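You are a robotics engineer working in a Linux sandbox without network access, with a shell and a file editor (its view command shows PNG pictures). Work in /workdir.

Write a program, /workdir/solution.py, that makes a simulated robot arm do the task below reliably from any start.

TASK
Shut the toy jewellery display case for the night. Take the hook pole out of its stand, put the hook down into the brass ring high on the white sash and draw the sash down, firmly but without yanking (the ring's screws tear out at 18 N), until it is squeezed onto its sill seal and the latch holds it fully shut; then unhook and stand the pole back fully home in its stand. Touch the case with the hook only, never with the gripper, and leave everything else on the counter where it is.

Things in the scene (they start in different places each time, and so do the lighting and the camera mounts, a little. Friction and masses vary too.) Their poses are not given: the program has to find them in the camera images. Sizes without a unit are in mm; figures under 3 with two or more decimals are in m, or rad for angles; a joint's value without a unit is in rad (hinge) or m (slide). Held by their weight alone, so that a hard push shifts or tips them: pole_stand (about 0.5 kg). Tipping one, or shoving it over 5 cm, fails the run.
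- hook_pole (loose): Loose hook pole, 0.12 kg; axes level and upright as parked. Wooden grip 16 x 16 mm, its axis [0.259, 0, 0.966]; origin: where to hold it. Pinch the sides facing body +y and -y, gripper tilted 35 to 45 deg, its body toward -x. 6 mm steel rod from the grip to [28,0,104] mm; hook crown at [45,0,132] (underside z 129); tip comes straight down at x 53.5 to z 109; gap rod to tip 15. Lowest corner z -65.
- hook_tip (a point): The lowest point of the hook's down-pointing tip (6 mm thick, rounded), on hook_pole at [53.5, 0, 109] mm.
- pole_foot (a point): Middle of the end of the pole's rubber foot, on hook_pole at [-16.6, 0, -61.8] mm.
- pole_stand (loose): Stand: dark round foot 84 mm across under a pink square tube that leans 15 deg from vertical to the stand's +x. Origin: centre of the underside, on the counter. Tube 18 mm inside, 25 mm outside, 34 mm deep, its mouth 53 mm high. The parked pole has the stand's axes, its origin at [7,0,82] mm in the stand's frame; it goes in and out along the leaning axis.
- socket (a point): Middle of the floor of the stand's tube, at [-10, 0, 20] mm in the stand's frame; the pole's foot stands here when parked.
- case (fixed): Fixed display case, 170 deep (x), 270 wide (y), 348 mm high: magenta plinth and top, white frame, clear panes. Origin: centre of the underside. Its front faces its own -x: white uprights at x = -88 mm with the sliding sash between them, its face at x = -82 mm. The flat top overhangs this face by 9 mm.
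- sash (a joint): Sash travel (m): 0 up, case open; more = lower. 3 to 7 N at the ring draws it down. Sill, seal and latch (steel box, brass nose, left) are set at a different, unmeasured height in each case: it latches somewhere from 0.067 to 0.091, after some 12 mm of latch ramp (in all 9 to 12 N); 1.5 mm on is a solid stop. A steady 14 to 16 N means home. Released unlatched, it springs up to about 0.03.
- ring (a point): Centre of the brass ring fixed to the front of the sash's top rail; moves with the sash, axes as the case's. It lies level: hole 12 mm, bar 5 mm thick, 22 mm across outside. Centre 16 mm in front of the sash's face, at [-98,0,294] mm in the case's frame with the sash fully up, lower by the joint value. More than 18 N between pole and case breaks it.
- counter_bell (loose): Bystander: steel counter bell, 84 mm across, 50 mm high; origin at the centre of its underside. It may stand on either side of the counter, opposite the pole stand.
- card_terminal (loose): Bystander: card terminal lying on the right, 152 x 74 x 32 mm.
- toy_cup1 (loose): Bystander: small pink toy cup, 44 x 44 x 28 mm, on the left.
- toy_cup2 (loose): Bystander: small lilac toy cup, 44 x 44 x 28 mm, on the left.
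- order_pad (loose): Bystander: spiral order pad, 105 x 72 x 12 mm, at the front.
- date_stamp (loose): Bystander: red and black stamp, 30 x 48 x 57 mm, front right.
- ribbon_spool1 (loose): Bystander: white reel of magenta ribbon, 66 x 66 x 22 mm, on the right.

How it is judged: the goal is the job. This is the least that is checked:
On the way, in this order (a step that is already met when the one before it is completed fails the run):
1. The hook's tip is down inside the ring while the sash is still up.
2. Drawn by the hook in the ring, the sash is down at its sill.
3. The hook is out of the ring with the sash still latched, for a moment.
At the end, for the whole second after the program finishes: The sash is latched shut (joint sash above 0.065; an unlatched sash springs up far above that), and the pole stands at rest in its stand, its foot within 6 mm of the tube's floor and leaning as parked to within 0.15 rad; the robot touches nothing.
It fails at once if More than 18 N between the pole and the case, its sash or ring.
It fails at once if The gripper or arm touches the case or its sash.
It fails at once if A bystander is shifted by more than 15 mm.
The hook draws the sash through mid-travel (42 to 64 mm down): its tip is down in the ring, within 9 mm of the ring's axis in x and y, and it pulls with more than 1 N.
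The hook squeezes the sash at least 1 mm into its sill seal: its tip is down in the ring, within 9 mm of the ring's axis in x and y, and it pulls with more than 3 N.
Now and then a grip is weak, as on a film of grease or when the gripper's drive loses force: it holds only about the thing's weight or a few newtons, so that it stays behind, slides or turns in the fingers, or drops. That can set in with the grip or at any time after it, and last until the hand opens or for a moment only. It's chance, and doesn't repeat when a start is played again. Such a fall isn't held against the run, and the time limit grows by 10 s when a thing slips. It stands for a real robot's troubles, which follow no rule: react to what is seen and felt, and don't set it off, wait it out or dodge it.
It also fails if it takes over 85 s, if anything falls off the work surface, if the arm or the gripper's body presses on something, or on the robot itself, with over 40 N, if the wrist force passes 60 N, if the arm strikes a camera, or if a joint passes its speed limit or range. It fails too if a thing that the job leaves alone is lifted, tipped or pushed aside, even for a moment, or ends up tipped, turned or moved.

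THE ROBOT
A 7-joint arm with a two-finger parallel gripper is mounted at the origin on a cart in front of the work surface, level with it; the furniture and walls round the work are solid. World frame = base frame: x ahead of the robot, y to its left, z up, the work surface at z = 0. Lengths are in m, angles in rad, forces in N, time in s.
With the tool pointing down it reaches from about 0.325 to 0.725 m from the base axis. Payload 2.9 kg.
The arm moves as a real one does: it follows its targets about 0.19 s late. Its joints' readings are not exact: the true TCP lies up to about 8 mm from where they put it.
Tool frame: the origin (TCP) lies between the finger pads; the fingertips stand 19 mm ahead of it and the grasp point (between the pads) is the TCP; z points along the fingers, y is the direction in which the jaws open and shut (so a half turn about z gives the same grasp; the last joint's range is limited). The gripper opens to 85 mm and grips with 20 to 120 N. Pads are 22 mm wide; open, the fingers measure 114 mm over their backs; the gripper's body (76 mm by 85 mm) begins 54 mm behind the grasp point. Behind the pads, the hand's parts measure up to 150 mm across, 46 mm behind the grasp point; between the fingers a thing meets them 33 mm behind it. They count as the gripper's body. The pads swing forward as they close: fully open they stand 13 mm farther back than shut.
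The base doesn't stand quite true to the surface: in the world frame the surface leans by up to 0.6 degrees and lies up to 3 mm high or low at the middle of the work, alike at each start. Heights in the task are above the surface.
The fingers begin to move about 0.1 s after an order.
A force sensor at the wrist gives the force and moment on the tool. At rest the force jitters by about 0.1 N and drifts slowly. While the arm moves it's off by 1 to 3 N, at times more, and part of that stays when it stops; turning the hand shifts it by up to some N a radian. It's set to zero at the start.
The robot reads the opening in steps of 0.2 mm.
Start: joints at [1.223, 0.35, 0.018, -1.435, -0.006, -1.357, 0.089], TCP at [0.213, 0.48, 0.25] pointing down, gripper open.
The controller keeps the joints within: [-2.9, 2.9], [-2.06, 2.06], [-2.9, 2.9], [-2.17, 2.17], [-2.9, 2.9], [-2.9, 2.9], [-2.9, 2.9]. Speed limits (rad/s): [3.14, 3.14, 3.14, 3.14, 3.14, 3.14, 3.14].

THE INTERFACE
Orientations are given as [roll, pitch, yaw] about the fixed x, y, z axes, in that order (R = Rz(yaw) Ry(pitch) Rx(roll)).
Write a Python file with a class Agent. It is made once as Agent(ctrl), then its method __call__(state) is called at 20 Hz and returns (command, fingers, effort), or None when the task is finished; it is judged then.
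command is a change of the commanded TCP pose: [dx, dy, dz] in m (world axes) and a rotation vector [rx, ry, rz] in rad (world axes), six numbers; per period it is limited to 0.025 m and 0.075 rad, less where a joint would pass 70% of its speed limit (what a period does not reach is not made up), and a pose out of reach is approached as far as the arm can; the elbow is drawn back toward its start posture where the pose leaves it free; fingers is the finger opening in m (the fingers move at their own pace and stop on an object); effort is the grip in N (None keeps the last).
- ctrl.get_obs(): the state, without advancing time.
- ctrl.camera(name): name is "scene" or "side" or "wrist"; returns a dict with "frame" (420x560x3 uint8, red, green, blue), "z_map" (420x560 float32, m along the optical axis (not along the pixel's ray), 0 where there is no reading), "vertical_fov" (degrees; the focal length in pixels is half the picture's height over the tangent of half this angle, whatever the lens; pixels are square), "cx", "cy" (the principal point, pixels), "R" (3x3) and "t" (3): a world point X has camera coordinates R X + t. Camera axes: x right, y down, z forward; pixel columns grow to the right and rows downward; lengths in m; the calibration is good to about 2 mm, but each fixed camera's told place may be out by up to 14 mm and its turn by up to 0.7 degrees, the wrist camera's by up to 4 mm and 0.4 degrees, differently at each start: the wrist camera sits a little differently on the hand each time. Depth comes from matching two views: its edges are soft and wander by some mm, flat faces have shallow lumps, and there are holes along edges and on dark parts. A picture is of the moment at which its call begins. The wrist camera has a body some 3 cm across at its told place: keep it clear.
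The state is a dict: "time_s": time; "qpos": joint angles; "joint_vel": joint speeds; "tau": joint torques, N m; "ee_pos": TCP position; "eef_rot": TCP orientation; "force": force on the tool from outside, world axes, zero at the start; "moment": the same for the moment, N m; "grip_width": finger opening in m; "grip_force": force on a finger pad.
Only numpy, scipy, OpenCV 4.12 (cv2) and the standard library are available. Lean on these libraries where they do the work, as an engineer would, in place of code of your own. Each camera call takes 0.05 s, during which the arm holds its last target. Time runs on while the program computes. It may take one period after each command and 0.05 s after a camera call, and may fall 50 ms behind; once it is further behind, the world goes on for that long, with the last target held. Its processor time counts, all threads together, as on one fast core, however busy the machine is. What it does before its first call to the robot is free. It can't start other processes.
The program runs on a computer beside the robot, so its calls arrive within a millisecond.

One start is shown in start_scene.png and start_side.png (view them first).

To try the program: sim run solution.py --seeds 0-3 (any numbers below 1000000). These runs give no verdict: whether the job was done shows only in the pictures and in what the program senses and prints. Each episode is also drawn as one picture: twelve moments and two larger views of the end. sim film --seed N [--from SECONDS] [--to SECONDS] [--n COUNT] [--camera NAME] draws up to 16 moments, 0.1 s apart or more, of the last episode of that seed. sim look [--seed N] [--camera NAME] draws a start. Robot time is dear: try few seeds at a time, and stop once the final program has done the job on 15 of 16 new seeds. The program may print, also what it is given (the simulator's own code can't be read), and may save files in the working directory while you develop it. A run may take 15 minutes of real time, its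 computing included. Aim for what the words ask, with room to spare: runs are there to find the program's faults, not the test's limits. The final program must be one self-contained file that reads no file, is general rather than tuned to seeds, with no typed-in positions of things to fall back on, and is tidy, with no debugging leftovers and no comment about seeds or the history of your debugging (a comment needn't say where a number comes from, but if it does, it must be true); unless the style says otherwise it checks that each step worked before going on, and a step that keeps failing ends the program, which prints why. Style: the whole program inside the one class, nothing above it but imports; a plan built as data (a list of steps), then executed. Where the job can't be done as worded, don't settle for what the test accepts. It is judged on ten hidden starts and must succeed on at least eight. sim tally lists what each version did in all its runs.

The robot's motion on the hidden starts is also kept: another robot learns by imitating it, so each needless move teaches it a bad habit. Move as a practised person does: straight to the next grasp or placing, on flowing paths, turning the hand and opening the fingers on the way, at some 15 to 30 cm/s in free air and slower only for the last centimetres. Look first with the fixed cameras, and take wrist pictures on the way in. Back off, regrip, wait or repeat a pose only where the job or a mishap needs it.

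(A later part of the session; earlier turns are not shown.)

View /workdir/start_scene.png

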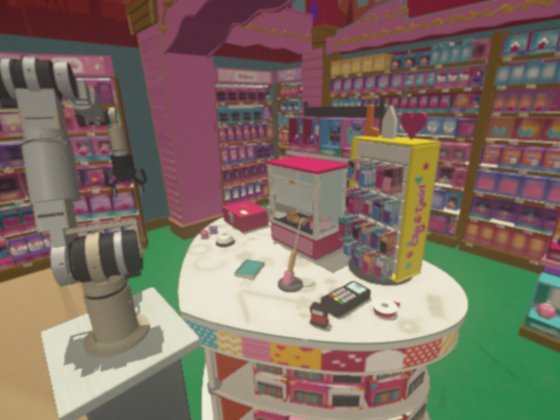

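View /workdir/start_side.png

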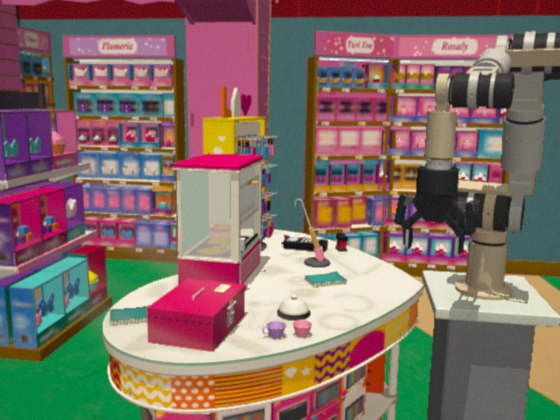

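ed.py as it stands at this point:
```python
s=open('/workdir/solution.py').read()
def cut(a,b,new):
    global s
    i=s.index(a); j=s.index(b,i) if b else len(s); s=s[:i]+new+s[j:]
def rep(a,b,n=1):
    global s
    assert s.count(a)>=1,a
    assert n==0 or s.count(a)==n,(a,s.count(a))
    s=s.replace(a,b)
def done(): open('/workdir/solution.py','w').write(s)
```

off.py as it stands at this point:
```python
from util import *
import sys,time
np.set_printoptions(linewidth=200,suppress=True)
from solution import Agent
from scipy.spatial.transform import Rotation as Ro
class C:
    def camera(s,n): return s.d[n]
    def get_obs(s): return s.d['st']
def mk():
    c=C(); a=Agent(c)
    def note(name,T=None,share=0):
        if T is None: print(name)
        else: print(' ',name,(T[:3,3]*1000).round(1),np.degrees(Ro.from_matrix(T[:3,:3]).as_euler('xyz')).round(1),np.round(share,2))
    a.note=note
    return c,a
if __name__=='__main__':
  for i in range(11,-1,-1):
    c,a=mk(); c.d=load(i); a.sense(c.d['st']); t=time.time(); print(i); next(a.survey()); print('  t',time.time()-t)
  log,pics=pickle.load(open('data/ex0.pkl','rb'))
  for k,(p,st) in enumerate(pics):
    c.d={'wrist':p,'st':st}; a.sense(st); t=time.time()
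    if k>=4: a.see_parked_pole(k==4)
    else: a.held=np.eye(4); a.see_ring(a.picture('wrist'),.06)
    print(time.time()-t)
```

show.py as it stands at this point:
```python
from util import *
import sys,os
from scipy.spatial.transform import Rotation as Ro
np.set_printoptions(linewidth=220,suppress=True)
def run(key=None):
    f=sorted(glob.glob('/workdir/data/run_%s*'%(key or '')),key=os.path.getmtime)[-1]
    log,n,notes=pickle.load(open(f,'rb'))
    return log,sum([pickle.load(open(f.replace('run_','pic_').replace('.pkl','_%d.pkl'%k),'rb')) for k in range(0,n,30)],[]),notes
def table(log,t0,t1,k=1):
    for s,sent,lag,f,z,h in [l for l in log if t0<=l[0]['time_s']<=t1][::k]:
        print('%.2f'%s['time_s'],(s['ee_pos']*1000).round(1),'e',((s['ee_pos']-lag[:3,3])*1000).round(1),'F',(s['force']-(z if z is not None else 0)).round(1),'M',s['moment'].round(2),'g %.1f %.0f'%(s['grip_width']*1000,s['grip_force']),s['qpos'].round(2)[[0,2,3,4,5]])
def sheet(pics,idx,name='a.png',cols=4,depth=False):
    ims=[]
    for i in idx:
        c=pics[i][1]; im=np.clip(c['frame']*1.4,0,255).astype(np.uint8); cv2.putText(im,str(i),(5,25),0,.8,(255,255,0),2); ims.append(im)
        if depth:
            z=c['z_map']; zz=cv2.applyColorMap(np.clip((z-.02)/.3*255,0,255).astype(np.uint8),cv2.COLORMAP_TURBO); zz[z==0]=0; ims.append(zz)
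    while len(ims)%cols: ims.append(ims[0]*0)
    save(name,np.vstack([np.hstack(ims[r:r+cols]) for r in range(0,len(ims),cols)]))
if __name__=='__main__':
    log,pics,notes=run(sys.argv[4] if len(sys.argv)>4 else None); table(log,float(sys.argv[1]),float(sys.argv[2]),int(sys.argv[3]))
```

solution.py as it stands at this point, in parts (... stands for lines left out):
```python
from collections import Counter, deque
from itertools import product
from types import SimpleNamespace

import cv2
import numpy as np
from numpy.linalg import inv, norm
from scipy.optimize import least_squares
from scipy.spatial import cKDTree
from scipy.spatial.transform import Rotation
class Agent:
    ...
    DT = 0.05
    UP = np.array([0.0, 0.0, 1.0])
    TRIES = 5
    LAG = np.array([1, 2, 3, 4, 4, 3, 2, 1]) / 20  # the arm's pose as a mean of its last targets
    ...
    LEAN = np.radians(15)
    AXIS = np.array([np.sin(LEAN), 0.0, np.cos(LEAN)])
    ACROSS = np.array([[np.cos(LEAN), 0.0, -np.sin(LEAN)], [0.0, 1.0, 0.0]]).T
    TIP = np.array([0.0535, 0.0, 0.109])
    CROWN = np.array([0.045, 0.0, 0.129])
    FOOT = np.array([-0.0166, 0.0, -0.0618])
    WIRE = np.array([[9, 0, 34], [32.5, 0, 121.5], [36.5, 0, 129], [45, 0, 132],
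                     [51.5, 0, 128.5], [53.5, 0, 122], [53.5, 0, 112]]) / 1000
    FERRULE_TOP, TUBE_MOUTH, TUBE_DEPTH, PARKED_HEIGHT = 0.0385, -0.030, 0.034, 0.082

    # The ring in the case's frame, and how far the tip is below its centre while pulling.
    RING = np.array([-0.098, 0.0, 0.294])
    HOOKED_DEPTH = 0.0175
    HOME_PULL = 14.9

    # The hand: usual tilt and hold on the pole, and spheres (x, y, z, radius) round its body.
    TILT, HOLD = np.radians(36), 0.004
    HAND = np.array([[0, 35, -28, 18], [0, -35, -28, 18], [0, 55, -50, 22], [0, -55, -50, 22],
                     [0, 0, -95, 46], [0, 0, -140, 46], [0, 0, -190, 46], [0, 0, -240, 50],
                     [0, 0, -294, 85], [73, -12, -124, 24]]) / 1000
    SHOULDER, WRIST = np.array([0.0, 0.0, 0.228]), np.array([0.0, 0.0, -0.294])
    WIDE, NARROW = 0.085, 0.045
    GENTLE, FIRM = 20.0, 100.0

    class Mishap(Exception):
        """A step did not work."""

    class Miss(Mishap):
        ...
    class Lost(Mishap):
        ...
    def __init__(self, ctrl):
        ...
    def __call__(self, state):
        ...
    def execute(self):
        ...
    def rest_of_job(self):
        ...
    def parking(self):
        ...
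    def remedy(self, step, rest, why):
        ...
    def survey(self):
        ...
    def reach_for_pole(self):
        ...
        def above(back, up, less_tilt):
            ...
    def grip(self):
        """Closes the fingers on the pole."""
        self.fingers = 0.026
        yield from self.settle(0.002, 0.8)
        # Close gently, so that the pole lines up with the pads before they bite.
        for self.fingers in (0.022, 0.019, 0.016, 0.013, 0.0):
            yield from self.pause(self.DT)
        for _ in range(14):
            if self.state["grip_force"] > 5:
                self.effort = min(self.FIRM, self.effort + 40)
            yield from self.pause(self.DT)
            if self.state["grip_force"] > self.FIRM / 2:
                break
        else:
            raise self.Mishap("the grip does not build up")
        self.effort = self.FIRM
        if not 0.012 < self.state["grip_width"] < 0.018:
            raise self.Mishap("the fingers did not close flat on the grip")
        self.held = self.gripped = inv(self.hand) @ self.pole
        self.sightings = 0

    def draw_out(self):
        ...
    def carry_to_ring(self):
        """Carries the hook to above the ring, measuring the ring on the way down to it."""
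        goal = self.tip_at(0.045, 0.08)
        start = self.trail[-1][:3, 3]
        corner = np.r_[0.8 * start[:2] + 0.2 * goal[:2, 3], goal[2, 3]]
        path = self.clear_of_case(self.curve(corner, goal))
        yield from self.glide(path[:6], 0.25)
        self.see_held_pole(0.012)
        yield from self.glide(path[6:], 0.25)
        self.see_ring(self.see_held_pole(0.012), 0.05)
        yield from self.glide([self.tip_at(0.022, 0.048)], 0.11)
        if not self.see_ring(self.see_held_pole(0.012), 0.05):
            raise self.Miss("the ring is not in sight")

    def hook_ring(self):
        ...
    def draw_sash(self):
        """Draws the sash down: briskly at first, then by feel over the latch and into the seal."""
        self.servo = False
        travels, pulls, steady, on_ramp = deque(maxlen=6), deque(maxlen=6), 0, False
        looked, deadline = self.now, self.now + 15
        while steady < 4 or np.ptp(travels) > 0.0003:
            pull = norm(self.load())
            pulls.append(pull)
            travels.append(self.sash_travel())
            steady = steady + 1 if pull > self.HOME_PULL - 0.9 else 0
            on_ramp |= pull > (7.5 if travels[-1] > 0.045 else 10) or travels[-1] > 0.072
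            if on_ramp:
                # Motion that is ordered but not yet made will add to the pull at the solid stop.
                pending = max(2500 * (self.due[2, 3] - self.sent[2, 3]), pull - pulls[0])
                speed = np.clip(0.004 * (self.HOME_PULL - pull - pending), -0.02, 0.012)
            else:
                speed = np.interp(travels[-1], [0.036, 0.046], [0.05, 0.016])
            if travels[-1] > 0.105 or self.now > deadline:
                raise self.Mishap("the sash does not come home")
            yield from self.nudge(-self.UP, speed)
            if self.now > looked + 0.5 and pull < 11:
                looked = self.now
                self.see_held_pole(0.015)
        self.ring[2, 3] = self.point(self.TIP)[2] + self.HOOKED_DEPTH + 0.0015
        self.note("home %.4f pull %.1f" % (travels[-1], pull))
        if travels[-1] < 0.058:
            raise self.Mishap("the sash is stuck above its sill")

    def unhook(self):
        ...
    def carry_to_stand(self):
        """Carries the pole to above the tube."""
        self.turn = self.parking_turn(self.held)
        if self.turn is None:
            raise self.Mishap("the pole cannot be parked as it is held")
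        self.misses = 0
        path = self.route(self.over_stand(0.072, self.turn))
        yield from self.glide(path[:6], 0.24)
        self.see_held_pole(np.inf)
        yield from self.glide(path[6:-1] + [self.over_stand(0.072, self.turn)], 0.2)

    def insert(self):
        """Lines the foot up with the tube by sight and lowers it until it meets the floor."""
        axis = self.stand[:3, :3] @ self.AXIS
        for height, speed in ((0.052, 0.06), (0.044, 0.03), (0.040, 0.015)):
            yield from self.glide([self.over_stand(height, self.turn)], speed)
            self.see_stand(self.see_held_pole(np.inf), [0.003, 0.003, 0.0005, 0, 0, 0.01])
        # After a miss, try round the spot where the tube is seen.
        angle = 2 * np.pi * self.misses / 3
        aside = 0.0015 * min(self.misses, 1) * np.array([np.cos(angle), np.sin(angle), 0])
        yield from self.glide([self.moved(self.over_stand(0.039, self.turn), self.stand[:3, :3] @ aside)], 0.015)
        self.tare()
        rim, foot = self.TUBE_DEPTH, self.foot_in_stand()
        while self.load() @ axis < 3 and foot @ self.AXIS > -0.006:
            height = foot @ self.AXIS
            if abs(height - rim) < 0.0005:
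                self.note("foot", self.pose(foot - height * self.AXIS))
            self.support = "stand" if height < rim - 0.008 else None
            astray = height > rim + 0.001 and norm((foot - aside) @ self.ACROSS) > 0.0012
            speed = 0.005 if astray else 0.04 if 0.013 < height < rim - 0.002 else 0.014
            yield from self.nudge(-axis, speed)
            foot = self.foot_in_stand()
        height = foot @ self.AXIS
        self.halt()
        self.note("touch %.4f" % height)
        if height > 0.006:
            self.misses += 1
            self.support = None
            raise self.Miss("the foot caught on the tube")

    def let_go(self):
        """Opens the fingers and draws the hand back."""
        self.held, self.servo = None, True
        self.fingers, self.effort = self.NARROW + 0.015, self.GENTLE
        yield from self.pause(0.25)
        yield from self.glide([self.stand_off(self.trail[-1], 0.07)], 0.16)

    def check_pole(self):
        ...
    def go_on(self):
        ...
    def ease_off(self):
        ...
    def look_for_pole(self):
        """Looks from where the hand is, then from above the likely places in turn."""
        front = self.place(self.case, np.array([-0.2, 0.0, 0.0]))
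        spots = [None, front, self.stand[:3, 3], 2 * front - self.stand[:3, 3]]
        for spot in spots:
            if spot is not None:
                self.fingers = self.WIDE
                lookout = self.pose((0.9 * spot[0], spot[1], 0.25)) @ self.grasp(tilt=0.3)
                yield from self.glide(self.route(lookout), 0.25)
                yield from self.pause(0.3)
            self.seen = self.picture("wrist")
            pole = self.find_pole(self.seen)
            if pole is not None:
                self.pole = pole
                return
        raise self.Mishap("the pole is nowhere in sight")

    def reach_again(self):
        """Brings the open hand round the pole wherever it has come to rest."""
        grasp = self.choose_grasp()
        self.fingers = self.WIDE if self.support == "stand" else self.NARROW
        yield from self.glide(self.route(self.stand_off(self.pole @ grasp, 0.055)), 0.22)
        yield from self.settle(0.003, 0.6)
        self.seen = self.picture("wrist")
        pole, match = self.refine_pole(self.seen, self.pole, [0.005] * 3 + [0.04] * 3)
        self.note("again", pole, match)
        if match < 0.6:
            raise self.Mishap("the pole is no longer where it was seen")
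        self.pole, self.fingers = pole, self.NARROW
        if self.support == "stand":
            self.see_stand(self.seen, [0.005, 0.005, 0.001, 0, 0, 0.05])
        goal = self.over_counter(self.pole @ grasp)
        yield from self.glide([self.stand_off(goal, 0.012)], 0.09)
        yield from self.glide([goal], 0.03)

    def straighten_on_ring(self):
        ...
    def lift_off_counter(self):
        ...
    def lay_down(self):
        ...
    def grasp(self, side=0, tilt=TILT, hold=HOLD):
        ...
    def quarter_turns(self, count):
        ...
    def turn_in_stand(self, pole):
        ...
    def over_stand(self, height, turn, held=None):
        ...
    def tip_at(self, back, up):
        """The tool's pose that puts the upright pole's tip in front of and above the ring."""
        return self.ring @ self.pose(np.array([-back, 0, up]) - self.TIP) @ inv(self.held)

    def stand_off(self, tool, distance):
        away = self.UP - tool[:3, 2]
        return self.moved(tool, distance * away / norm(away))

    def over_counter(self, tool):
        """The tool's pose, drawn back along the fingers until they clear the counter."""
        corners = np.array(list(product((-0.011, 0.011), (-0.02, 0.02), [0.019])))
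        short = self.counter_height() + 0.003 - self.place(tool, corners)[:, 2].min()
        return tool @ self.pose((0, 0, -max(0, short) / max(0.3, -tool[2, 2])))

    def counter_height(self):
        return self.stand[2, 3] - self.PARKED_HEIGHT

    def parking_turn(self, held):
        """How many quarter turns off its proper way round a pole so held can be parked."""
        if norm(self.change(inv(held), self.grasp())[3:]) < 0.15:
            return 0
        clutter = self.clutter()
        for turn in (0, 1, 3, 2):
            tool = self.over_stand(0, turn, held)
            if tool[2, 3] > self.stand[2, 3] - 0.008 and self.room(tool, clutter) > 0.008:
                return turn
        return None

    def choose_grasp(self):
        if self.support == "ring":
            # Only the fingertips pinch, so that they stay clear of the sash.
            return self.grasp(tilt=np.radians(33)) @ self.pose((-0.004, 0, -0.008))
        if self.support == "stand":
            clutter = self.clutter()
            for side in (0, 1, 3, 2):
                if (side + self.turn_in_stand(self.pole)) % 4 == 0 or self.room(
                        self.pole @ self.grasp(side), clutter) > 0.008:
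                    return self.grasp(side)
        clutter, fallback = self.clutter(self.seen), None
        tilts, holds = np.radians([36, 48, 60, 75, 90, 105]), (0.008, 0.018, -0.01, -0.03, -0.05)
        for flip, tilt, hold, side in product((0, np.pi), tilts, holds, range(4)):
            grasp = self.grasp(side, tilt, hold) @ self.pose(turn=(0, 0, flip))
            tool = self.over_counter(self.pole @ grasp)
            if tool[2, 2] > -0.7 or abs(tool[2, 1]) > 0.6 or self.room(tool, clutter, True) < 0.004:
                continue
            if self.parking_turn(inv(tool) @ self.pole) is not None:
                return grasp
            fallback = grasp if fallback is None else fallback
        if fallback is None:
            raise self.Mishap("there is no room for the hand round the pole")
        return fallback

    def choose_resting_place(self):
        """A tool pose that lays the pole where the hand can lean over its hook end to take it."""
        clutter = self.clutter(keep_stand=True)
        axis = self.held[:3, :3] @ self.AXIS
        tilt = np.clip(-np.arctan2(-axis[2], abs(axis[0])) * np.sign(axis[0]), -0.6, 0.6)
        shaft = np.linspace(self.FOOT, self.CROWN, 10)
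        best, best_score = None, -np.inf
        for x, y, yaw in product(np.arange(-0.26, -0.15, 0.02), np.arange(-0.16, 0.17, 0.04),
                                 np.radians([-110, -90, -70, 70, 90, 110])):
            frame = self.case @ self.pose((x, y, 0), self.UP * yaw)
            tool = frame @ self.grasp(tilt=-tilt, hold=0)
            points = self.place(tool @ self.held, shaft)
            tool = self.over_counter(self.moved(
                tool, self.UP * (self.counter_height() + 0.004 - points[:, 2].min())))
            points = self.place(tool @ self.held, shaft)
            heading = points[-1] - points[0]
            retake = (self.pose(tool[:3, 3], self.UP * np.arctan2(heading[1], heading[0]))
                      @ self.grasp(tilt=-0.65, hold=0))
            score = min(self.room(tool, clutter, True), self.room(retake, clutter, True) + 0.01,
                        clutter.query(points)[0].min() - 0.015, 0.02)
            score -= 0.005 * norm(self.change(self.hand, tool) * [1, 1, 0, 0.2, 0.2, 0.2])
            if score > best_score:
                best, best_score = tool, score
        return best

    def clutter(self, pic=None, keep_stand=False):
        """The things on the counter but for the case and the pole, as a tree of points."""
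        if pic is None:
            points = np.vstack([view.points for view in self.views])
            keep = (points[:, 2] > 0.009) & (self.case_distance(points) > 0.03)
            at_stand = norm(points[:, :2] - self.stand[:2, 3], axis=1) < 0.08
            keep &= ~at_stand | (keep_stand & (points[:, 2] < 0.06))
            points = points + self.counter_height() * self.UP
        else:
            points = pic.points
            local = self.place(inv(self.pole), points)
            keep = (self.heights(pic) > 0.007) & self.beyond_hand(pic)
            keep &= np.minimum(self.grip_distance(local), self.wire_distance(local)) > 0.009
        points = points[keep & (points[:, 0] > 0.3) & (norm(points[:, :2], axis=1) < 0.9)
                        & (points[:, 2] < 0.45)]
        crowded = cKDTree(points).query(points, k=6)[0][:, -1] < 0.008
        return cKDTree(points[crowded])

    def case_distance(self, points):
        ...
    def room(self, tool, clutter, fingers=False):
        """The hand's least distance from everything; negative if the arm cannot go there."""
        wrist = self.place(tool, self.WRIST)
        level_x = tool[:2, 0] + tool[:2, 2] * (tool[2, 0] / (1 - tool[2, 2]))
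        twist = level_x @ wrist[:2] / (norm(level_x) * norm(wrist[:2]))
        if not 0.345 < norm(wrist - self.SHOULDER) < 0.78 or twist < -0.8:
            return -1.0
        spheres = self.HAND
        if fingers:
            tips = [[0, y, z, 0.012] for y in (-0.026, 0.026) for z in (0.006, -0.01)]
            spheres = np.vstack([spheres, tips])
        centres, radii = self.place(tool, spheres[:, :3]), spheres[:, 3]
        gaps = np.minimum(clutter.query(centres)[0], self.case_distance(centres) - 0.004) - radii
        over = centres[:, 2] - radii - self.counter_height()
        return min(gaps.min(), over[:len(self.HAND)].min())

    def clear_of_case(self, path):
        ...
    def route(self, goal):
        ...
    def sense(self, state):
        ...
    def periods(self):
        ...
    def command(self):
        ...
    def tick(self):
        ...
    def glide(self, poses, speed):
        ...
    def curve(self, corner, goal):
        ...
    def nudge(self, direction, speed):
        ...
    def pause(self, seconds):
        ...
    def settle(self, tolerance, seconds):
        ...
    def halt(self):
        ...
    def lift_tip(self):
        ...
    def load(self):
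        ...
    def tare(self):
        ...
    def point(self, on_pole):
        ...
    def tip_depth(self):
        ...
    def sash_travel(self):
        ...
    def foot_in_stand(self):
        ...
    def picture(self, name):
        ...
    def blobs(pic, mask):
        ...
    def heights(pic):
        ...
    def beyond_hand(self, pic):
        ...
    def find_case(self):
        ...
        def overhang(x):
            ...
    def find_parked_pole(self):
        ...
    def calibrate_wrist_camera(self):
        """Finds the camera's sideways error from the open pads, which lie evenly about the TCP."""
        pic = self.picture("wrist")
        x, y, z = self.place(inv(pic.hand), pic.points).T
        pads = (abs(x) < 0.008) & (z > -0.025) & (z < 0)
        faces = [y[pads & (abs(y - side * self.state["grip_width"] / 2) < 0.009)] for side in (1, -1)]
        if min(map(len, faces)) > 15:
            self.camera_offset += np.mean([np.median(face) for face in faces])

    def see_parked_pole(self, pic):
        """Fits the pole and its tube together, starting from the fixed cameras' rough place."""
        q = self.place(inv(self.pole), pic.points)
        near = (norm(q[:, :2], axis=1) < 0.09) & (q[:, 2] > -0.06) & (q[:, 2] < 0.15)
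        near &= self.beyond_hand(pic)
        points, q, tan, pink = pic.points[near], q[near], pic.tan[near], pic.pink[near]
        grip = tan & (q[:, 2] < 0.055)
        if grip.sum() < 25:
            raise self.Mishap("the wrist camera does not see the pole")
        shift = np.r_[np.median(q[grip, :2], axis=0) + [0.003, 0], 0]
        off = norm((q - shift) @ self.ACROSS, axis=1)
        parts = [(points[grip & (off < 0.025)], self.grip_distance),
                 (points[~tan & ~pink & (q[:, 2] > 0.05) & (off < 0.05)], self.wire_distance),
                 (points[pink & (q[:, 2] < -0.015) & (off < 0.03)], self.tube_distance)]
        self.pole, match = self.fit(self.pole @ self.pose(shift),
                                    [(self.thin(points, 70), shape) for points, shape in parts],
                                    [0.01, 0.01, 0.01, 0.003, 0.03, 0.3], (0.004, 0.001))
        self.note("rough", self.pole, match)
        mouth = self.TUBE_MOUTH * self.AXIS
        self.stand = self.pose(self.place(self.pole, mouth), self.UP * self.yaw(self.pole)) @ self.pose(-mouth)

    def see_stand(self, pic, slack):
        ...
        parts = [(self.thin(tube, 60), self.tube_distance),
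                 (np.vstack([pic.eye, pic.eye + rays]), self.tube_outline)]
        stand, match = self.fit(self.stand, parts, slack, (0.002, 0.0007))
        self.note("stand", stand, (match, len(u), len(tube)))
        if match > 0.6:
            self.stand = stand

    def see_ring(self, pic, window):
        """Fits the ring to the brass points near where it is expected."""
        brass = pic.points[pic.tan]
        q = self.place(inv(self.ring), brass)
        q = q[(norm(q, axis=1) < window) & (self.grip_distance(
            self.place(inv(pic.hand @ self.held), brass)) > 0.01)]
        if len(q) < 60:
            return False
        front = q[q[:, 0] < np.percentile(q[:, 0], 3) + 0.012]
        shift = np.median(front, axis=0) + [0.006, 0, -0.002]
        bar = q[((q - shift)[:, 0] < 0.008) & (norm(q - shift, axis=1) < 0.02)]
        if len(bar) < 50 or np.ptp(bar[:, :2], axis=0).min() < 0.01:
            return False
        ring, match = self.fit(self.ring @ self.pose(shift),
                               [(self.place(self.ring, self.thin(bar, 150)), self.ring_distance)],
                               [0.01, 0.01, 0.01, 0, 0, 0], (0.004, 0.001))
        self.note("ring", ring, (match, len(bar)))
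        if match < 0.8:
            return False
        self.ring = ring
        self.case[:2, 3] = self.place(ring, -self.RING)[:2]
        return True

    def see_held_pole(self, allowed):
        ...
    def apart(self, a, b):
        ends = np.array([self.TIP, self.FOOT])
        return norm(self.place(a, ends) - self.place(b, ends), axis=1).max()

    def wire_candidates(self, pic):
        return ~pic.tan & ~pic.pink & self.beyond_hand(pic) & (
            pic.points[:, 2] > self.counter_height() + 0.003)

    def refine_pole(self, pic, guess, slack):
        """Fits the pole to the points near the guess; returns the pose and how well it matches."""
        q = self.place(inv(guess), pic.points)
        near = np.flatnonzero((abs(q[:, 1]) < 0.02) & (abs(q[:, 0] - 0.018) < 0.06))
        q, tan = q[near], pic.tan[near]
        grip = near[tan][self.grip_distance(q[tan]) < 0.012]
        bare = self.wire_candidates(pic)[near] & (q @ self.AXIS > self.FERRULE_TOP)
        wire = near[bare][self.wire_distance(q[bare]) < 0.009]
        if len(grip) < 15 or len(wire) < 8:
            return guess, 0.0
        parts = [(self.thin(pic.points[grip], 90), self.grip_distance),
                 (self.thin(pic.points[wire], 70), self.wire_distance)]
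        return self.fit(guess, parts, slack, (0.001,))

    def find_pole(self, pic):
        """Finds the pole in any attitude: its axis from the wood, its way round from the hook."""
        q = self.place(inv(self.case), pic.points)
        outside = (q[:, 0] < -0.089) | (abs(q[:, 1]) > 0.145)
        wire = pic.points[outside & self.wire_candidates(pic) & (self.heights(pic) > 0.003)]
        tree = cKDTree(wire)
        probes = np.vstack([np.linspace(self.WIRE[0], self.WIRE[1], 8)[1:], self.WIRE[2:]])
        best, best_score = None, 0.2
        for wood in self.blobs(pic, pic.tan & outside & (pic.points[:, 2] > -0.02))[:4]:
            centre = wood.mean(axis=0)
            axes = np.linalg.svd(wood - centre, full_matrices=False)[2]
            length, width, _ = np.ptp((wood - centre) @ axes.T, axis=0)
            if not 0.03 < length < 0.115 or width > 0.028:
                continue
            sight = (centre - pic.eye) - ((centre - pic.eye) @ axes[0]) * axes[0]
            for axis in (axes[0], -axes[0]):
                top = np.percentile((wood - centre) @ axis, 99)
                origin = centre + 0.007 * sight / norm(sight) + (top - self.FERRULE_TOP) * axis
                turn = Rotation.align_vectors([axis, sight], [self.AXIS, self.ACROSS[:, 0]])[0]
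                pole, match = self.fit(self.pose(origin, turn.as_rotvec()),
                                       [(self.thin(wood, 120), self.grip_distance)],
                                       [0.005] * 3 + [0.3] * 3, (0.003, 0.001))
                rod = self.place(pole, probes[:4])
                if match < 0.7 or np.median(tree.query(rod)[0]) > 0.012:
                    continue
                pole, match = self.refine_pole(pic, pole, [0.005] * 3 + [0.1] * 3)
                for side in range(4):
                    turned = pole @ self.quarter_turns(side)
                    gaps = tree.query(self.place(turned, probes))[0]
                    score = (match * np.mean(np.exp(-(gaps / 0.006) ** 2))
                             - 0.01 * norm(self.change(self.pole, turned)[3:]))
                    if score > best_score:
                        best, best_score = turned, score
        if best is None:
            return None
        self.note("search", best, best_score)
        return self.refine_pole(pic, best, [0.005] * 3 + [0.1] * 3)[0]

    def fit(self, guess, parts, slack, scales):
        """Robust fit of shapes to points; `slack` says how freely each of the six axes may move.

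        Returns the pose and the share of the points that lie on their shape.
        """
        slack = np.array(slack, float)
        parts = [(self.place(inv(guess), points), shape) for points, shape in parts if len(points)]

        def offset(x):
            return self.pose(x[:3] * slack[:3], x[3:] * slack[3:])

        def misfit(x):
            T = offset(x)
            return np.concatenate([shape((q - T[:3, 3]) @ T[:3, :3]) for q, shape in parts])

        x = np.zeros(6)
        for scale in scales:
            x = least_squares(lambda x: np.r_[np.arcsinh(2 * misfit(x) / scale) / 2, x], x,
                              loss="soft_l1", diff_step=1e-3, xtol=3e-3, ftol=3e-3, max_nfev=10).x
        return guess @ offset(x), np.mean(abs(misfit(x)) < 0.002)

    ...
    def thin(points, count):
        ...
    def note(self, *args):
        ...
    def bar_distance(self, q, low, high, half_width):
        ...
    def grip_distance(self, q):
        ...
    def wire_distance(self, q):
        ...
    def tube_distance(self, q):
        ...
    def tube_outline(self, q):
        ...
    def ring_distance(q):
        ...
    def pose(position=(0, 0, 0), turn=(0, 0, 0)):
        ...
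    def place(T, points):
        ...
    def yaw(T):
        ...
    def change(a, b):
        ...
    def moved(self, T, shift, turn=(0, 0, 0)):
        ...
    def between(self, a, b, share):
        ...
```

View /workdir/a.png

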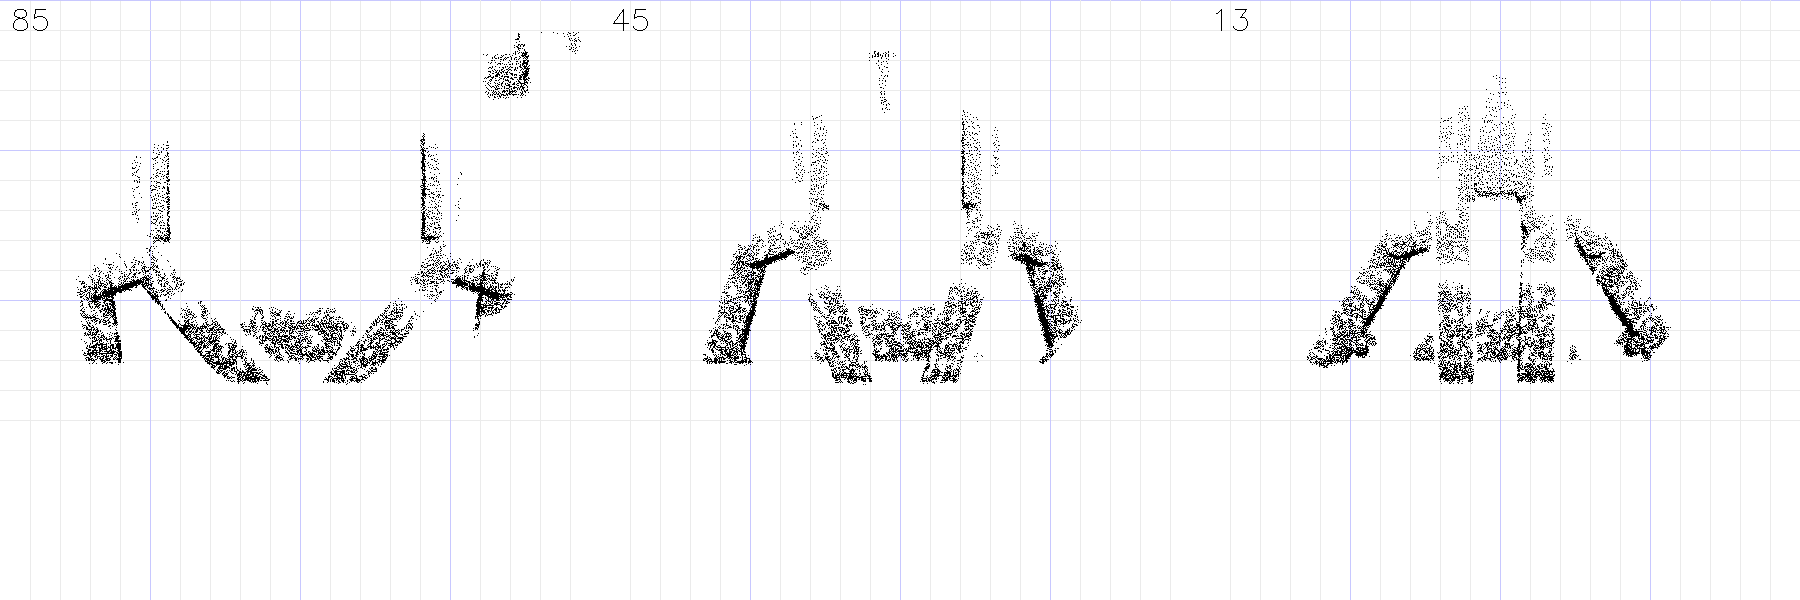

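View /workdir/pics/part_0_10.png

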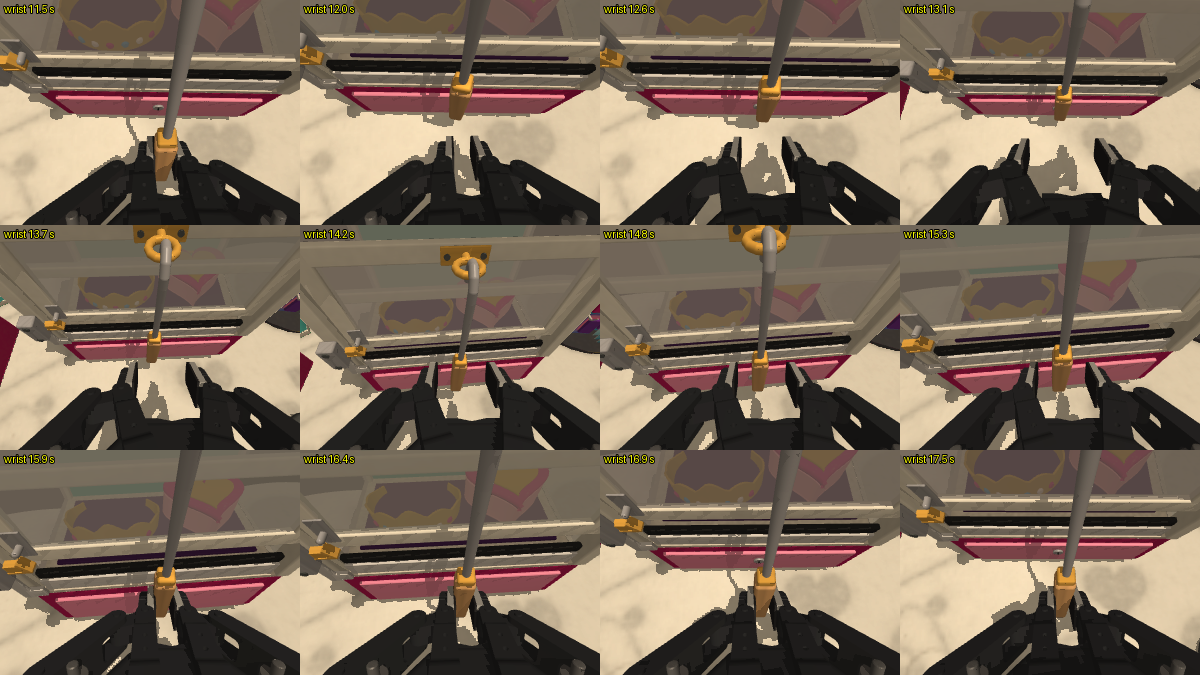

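```bash
cd /workdir; python3 - <<'E'
from ed import *
# hand model
cut("    HAND = np.array(","    SHOULDER,",'''    HAND = np.array([[0, 38, -34, 15], [0, -38, -34, 15], [0, 49, -68, 18], [0, -49, -68, 18],
                     [0, 0, -95, 46], [0, 0, -140, 46], [0, 0, -190, 46], [0, 0, -240, 50],
                     [0, 0, -294, 85], [73, -12, -124, 24]]) / 1000
''')
rep("and spheres (x, y, z, radius) round its body.","and spheres (x, y, z, radius) round its\n    # body with the fingers no more than NARROW apart.")
rep("WIDE, NARROW = 0.085, 0.045","WIDE, NARROW = 0.085, 0.040")
rep("tips = [[0, y, z, 0.012] for y in (-0.026, 0.026) for z in (0.006, -0.01)]","tips = [[0, y, z, 0.012] for y in (-0.023, 0.023) for z in (0.006, -0.01)]")
rep("self.fingers, self.effort = self.NARROW + 0.015, self.GENTLE","self.fingers, self.effort = self.NARROW, self.GENTLE")
rep('''        yield from self.glide([self.stand_off(self.trail[-1], 0.07)], 0.16)
''','''        if self.hand[2, 3] < 0.24:
            yield from self.glide([self.stand_off(self.trail[-1], 0.02)], 0.12)
            self.fingers = 0.065
            yield from self.glide([self.stand_off(self.trail[-1], 0.05)], 0.18)
''')
# keep the zero found in free air
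rep('''        self.see_held_pole(0.012)
        self.tare()

    def lift_off''','''        self.see_held_pole(0.015)

    def lift_off''')
# grasp on the counter
rep('''        self.see_held_pole(0.012)
        self.support = None
        if self.parking_turn''','''        self.see_held_pole(np.inf)
        self.support, self.gripped = None, self.held
        if self.parking_turn''')
rep('''        self.held = self.gripped = inv(self.hand) @ self.pole
''','''        held = inv(self.hand) @ self.pole
        askew = np.arctan2(*(held[1, :3] @ self.ACROSS))
        askew -= round(askew / (np.pi / 2)) * np.pi / 2
        self.held = self.gripped = held @ self.pose(turn=-askew * self.AXIS)
''')
cut("    def over_counter","    def counter_height",'''    def drawn_back(self, tool):
        """The tool's pose, drawn back along the fingers until they clear the counter and the case."""
        corners = np.array(list(product((-0.011, 0.011), (-0.024, 0.024), [0.019])))
        low = self.counter_height() + 0.002 - self.place(tool, corners)[:, 2].min()
        back = low / max(0.3, -tool[2, 2])
        if self.support == "ring":
            local = inv(self.case) @ tool
            back = max(back, (self.place(local, corners)[:, 0].max() + 0.093) / max(0.3, local[0, 2]))
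        return tool @ self.pose((0, 0, -max(0, back)))

''')
rep("self.over_counter(","self.drawn_back(",0)
rep("return self.grasp(tilt=np.radians(33)) @ self.pose((-0.004, 0, -0.008))","return self.grasp(tilt=np.radians(33), hold=0.01) @ self.pose((-0.004, 0, -0.006))")
cut("        clutter, fallback = self.clutter(self.seen), None","    def choose_resting_place",'''        # On the counter: best a grasp that lets the pole be parked, else any that there is room
        # for. Next to the case the hand may have to lean over sideways a little.
        clutter, fallback = self.clutter(self.seen), None
        tilts, holds = np.radians([36, 48, 60, 75, 90, 105]), (0.008, 0.02, -0.01, -0.03, -0.05)
        sides = [side for side in range(4) if (self.pole @ self.grasp(side, np.radians(75)))[2, 2] < -0.4]
        for flip, lean, tilt, hold, side in product((0, np.pi), (0, 0.12, -0.12, 0.22, -0.22),
                                                    tilts, holds, sides):
            grasp = self.grasp(side + lean, tilt, hold) @ self.pose(turn=(0, 0, flip))
            tool = self.drawn_back(self.pole @ grasp)
            if tool[2, 2] > -0.7 or abs(tool[2, 1]) > 0.6 or self.room(tool, clutter, True) < 0.004:
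                continue
            if self.parking_turn(inv(tool) @ self.pole @ self.quarter_turns(lean)) is not None:
                return grasp
            fallback = grasp if fallback is None else fallback
            if lean or flip:
                break
        if fallback is None:
            raise self.Mishap("there is no room for the hand round the pole")
        return fallback

''')
rep('''        clutter = self.clutter()
        for turn in (0, 1, 3, 2):''','''        for turn in (0, 1, 3, 2):''')
rep("if tool[2, 3] > self.stand[2, 3] - 0.008 and self.room(tool, clutter) > 0.008:","if tool[2, 3] > self.stand[2, 3] - 0.008 and self.room(tool, self.surroundings) > 0.008:")
rep('''            clutter = self.clutter()
            for side in''','''            for side in''')
rep("self.pole @ self.grasp(side), clutter) > 0.008","self.pole @ self.grasp(side), self.surroundings) > 0.008")
rep('''    def clutter(self, pic=None''','''    @cached_property
    def surroundings(self):
        return self.clutter()

    def clutter(self, pic=None''')
rep("from itertools import product","from functools import cached_property\nfrom itertools import product")
rep('''        goal = self.drawn_back(self.pole @ grasp)
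''','''        goal = self.drawn_back(self.pole @ grasp)
        if self.support == "counter" and self.room(goal, self.clutter(self.seen), True) < 0:
            raise self.Mishap("seen from close by, the hand does not fit round the pole")
''')
rep('''        self.seen = self.picture("wrist")
        pole, match = self.refine_pole''','''        self.seen = self.picture("wrist")
        self.see_case(self.seen)
        pole, match = self.refine_pole''')
rep('''            pole = self.find_pole(self.seen)
''','''            self.see_case(self.seen)
            pole = self.find_pole(self.seen)
''')
rep('''    def see_ring(self''','''    def see_case(self, pic):
        """Corrects the case's pose from the front of its plinth, if that is in the picture."""
        points = pic.points[pic.pink]
        x, y, z = self.place(inv(self.case), points).T
        front = (abs(x + 0.088) < 0.03) & (abs(y) < 0.11) & (z > 0.025) & (z < 0.08)
        if front.sum() > 100 and np.ptp(y[front]) > 0.1:
            case, match = self.fit(self.case, [(self.thin(points[front], 150), lambda q: q[:, 0] + 0.088)],
                                   [0.02, 0, 0, 0, 0, 0.05], (0.004, 0.001))
            self.note("case", case, match)
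            if match > 0.6:
                self.case = case

    def see_ring(self''')
# fits
rep('''        self.pole, match = self.fit(self.pole @ self.pose(shift),
''','''        # Start from behind the points, so that the shapes settle on them with their near sides.
        self.pole, match = self.fit(self.pole @ self.pose(shift + [0.004, 0, 0], (0, 0.07, 0)),
''')
cut("    def refine_pole","    def find_pole",'''    def refine_pole(self, pic, guess, slack):
        """Fits the pole to the points near the guess; returns the pose and how well it matches."""
        q = self.place(inv(guess), pic.points)
        near = np.flatnonzero((abs(q[:, 1]) < 0.02) & (abs(q[:, 0] - 0.018) < 0.06))
        q, tan = q[near], pic.tan[near]
        grip = tan & (self.bar_distance(q, -0.07, 0.09, 0.008) < 0.012)
        if grip.sum() < 15:
            return guess, 0.0
        slide = (np.percentile(q[grip] @ self.AXIS, 98) - self.FERRULE_TOP) * self.AXIS
        bare = self.wire_candidates(pic)[near] & ((q - slide) @ self.AXIS > self.FERRULE_TOP)
        wire = near[bare][self.wire_distance(q[bare] - slide) < 0.011]
        if len(wire) < 8:
            return guess, 0.0
        parts = [(self.thin(pic.points[near[grip]], 90), self.grip_distance),
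                 (self.thin(pic.points[wire], 70), self.wire_distance)]
        away = self.ACROSS @ (-self.place(inv(guess), pic.eye) @ self.ACROSS)
        for push in (0.001, 0.008):
            start = guess @ self.pose(slide + push * away / norm(away))
            pole, match = self.fit(start, parts, slack, (0.001,), pic.eye)
            if match > 0.85:
                break
        return pole, match

''')
rep("def fit(self, guess, parts, slack, scales):","def fit(self, guess, parts, slack, scales, eye=None):")
rep("Returns the pose and the share of the points that lie on their shape.","Returns the pose and the share of the points that lie on their shape (on a side that\n        faces the eye, if one is given).")
rep('''        return guess @ offset(x), np.mean(abs(misfit(x)) < 0.002)
''','''        gaps = misfit(x)
        match = abs(gaps) < 0.002
        if eye is not None:
            parts = [(q + 0.003 * (self.place(inv(guess), eye) - q), shape) for q, shape in parts]
            match &= misfit(x) > gaps
        return guess @ offset(x), match.mean()
''')
rep("best, best_score = None, 0.2","best, best_score = None, 0.4")
done()
E
cat > off3.py <<'E'
from off import *
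from show import run
import sys
for key in sys.argv[1:]:
  log,pics,notes=run(key); print(key)
  c,a=mk(); c.d={n:p for n,p,_ in pics[:3]}; c.d['st']=pics[0][2]; a.sense(c.d['st']); list(a.survey())
  def pic(k):
    c.d={'wrist':pics[k][1],'st':pics[k][2]}; a.sense(pics[k][2]); return a.picture('wrist')
  a.see_parked_pole(pic(3)); p=pic(4); a.see_stand(p,[0.005, 0.005, 0.005, 0, 0, 0.1]); a.pole=a.moved(a.pole,0,a.UP*(a.yaw(a.stand)-a.yaw(a.pole)))
  t=time.process_time(); T,m=a.refine_pole(p,a.pole,[.005]*3+[.02,.02,.01]); a.note('parked',T,(m,time.process_time()-t))
  a.held=a.gripped=np.linalg.inv(a.grasp()); a.sightings=0; a.halt=lambda:0
  for k in [n[4] for n in notes if n[1]=='held'][:2]+([13,14] if key=='cf4a' else []):
    pic(k); t=time.process_time()
    try: a.see_held_pole(9)
    except Exception as e: print(e)
    a.held=a.gripped
  if key=='7f12':
    for k in (7,9,10):
      a.held=None; a.seen=pic(k); a.see_case(a.seen); T=a.find_pole(a.seen)
      if T is None: continue
      a.pole=T; a.support='counter'; a.note('found',T); t=time.process_time()
      try: g=a.choose_grasp(); a.note('tool',a.drawn_back(T@g)); a.note('g',np.linalg.inv(a.grasp())@g,(time.process_time()-t))
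      except a.Mishap as e: print(e)
E
OMP_NUM_THREADS=1 python3 off3.py 7f12 2046 cf4a 3562 30f6
```

```text
7f12
  case [701.4  38.5   0. ] [ 0.   0.  -7.1] 0
  pole [ 508.4 -165.6   82. ] [0. 0. 0.] 0
  rough [ 508.5 -168.4   86.6] [ -0.8   4.3 -11. ] 0.99
  stand [ 504.  -166.6   85.1] [  0.    0.  -10.1] [  0.98 289.   152.  ]
  parked [ 509.1 -168.2   86.6] [ -0.6   4.1 -10.1] [0.98 0.02]
  held [-0.1 -1.3  0.4] [-0.8  2.3  0.2] [1.   4.71 1.  ]
  held [-0.5 -0.4 -3.6] [-0.9  2.5 -0.2] [0.97 7.45 1.  ]
  case [714.7  36.9   0. ] [ 0.   0.  -7.1] 0.87
  search [575.9  28.9   9.3] [-93.  -10.2  37.9] 0.42
  found [575.9  29.    9.3] [-93.1 -10.3  38. ] 0
  tool [562.1  51.4  30.9] [166.2  38.5 104. ] 0
  g [ 3.1  0.  -2.5] [ 63.   29.3 -46.2] 0.44
  case [713.6  37.    0. ] [ 0.  0. -7.] 0.9
  search [575.7  29.2  10.4] [  91.6   -5.4 -172. ] 0.71
  found [575.7  29.1  10.5] [  91.2   -2.7 -172.3] 0
  tool [567.8  50.2  28. ] [-176.2   39.4  115.1] 0
  g [ 3.1  0.  -2.5] [-63.   29.3  46.2] 0.07
  case [713.9  37.    0. ] [ 0.  0. -7.] 0.91
  search [574.6  32.6  11. ] [  92.2   -6.6 -172.1] 0.66
  found [575.8  29.4  11. ] [  90.5    0.1 -172.1] 0
  tool [567.6  48.9  26.8] [-179.9   39.5  113. ] 0
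  g [ 3.1  0.  -2.5] [-63.   29.3  46.2] 0.08
2046
  case [711.   46.4   0. ] [ 0.   0.  -2.4] 0
  pole [507.6 258.1  82. ] [0. 0. 0.] 0
  rough [511.5 254.   88.6] [ 0.8  4.4 11. ] 0.98
  stand [506.4 252.5  87.2] [0.  0.  6.6] [  0.84 515.   126.  ]
  parked [512.  253.8  89.7] [-0.6  4.5  6.9] [0.98 0.02]
  held [ -1.9  -1.6 -21.6] [-1.6  2.8  1.6] [ 0.99 24.81  1.  ]
  held [ 0.8 -0.5  0.4] [-0.2  0.   1. ] [1.   1.37 2.  ]
cf4a
  case [745.3  36.3   0. ] [ 0.   0.  -5.6] 0
  pole [ 502.  -197.3   82. ] [0. 0. 0.] 0
  rough [ 505.1 -202.    86.2] [-0.3  4.  -4.8] 0.99
  stand [ 499.7 -201.4   84.8] [ 0.   0.  -4.2] [  0.97 292.   152.  ]
  parked [ 505.4 -200.7   86.1] [ 0.5  4.1 -4.3] [0.98 0.02]
  held [-0.2 -1.   3.1] [-0.4 -0.3  0.3] [0.99 3.38 1.  ]
  held [-0.1  0.6  3.1] [ 0.4 -0.2 -1. ] [0.97 3.51 1.  ]
  held [ 7.4 -0.8 10.7] [-0.5 -3.4 -0.2] [ 0.99 14.91  1.  ]
the pole is not seen in the hand
3562
  case [731.5  31.6   0. ] [0.  0.  3.7] 0
  pole [472.4 267.7  82. ] [0. 0. 0.] 0
  rough [473.5 268.   87.3] [ -0.8   4.4 -12.8] 0.96
  stand [468.9 269.1  84.7] [  0.    0.  -12.7] [  0.88 510.   119.  ]
  parked [473.6 268.   86.9] [  0.3   4.5 -12.7] [0.98 0.03]
  held [ 1.2 -0.7 -0.4] [-0.1 -0.2  0.1] [0.98 1.74 1.  ]
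  held [ 0.6 -0.2 -0.3] [ 0.  -0.1  0.1] [0.99 0.76 2.  ]
30f6
  case [737.6  47.4   0. ] [ 0.   0.  -8.3] 0
  pole [ 506.8 -198.3   82. ] [0. 0. 0.] 0
  rough [ 513.8 -185.    86.3] [-0.1  4.2 -2.2] 1.0
  stand [ 509.5 -187.2   85.2] [ 0.   0.  -0.8] [  0.91 313.   149.  ]
  parked [ 514.  -186.8   86.8] [-0.3  4.2 -0.9] [0.98 0.02]
  held [-0.9 -0.   2. ] [-0.9  1.4  0.8] [0.99 3.64 1.  ]
  held [-0.9 -0.4  1.7] [-1.   1.3  1.3] [0.99 3.66 1.  ]
```

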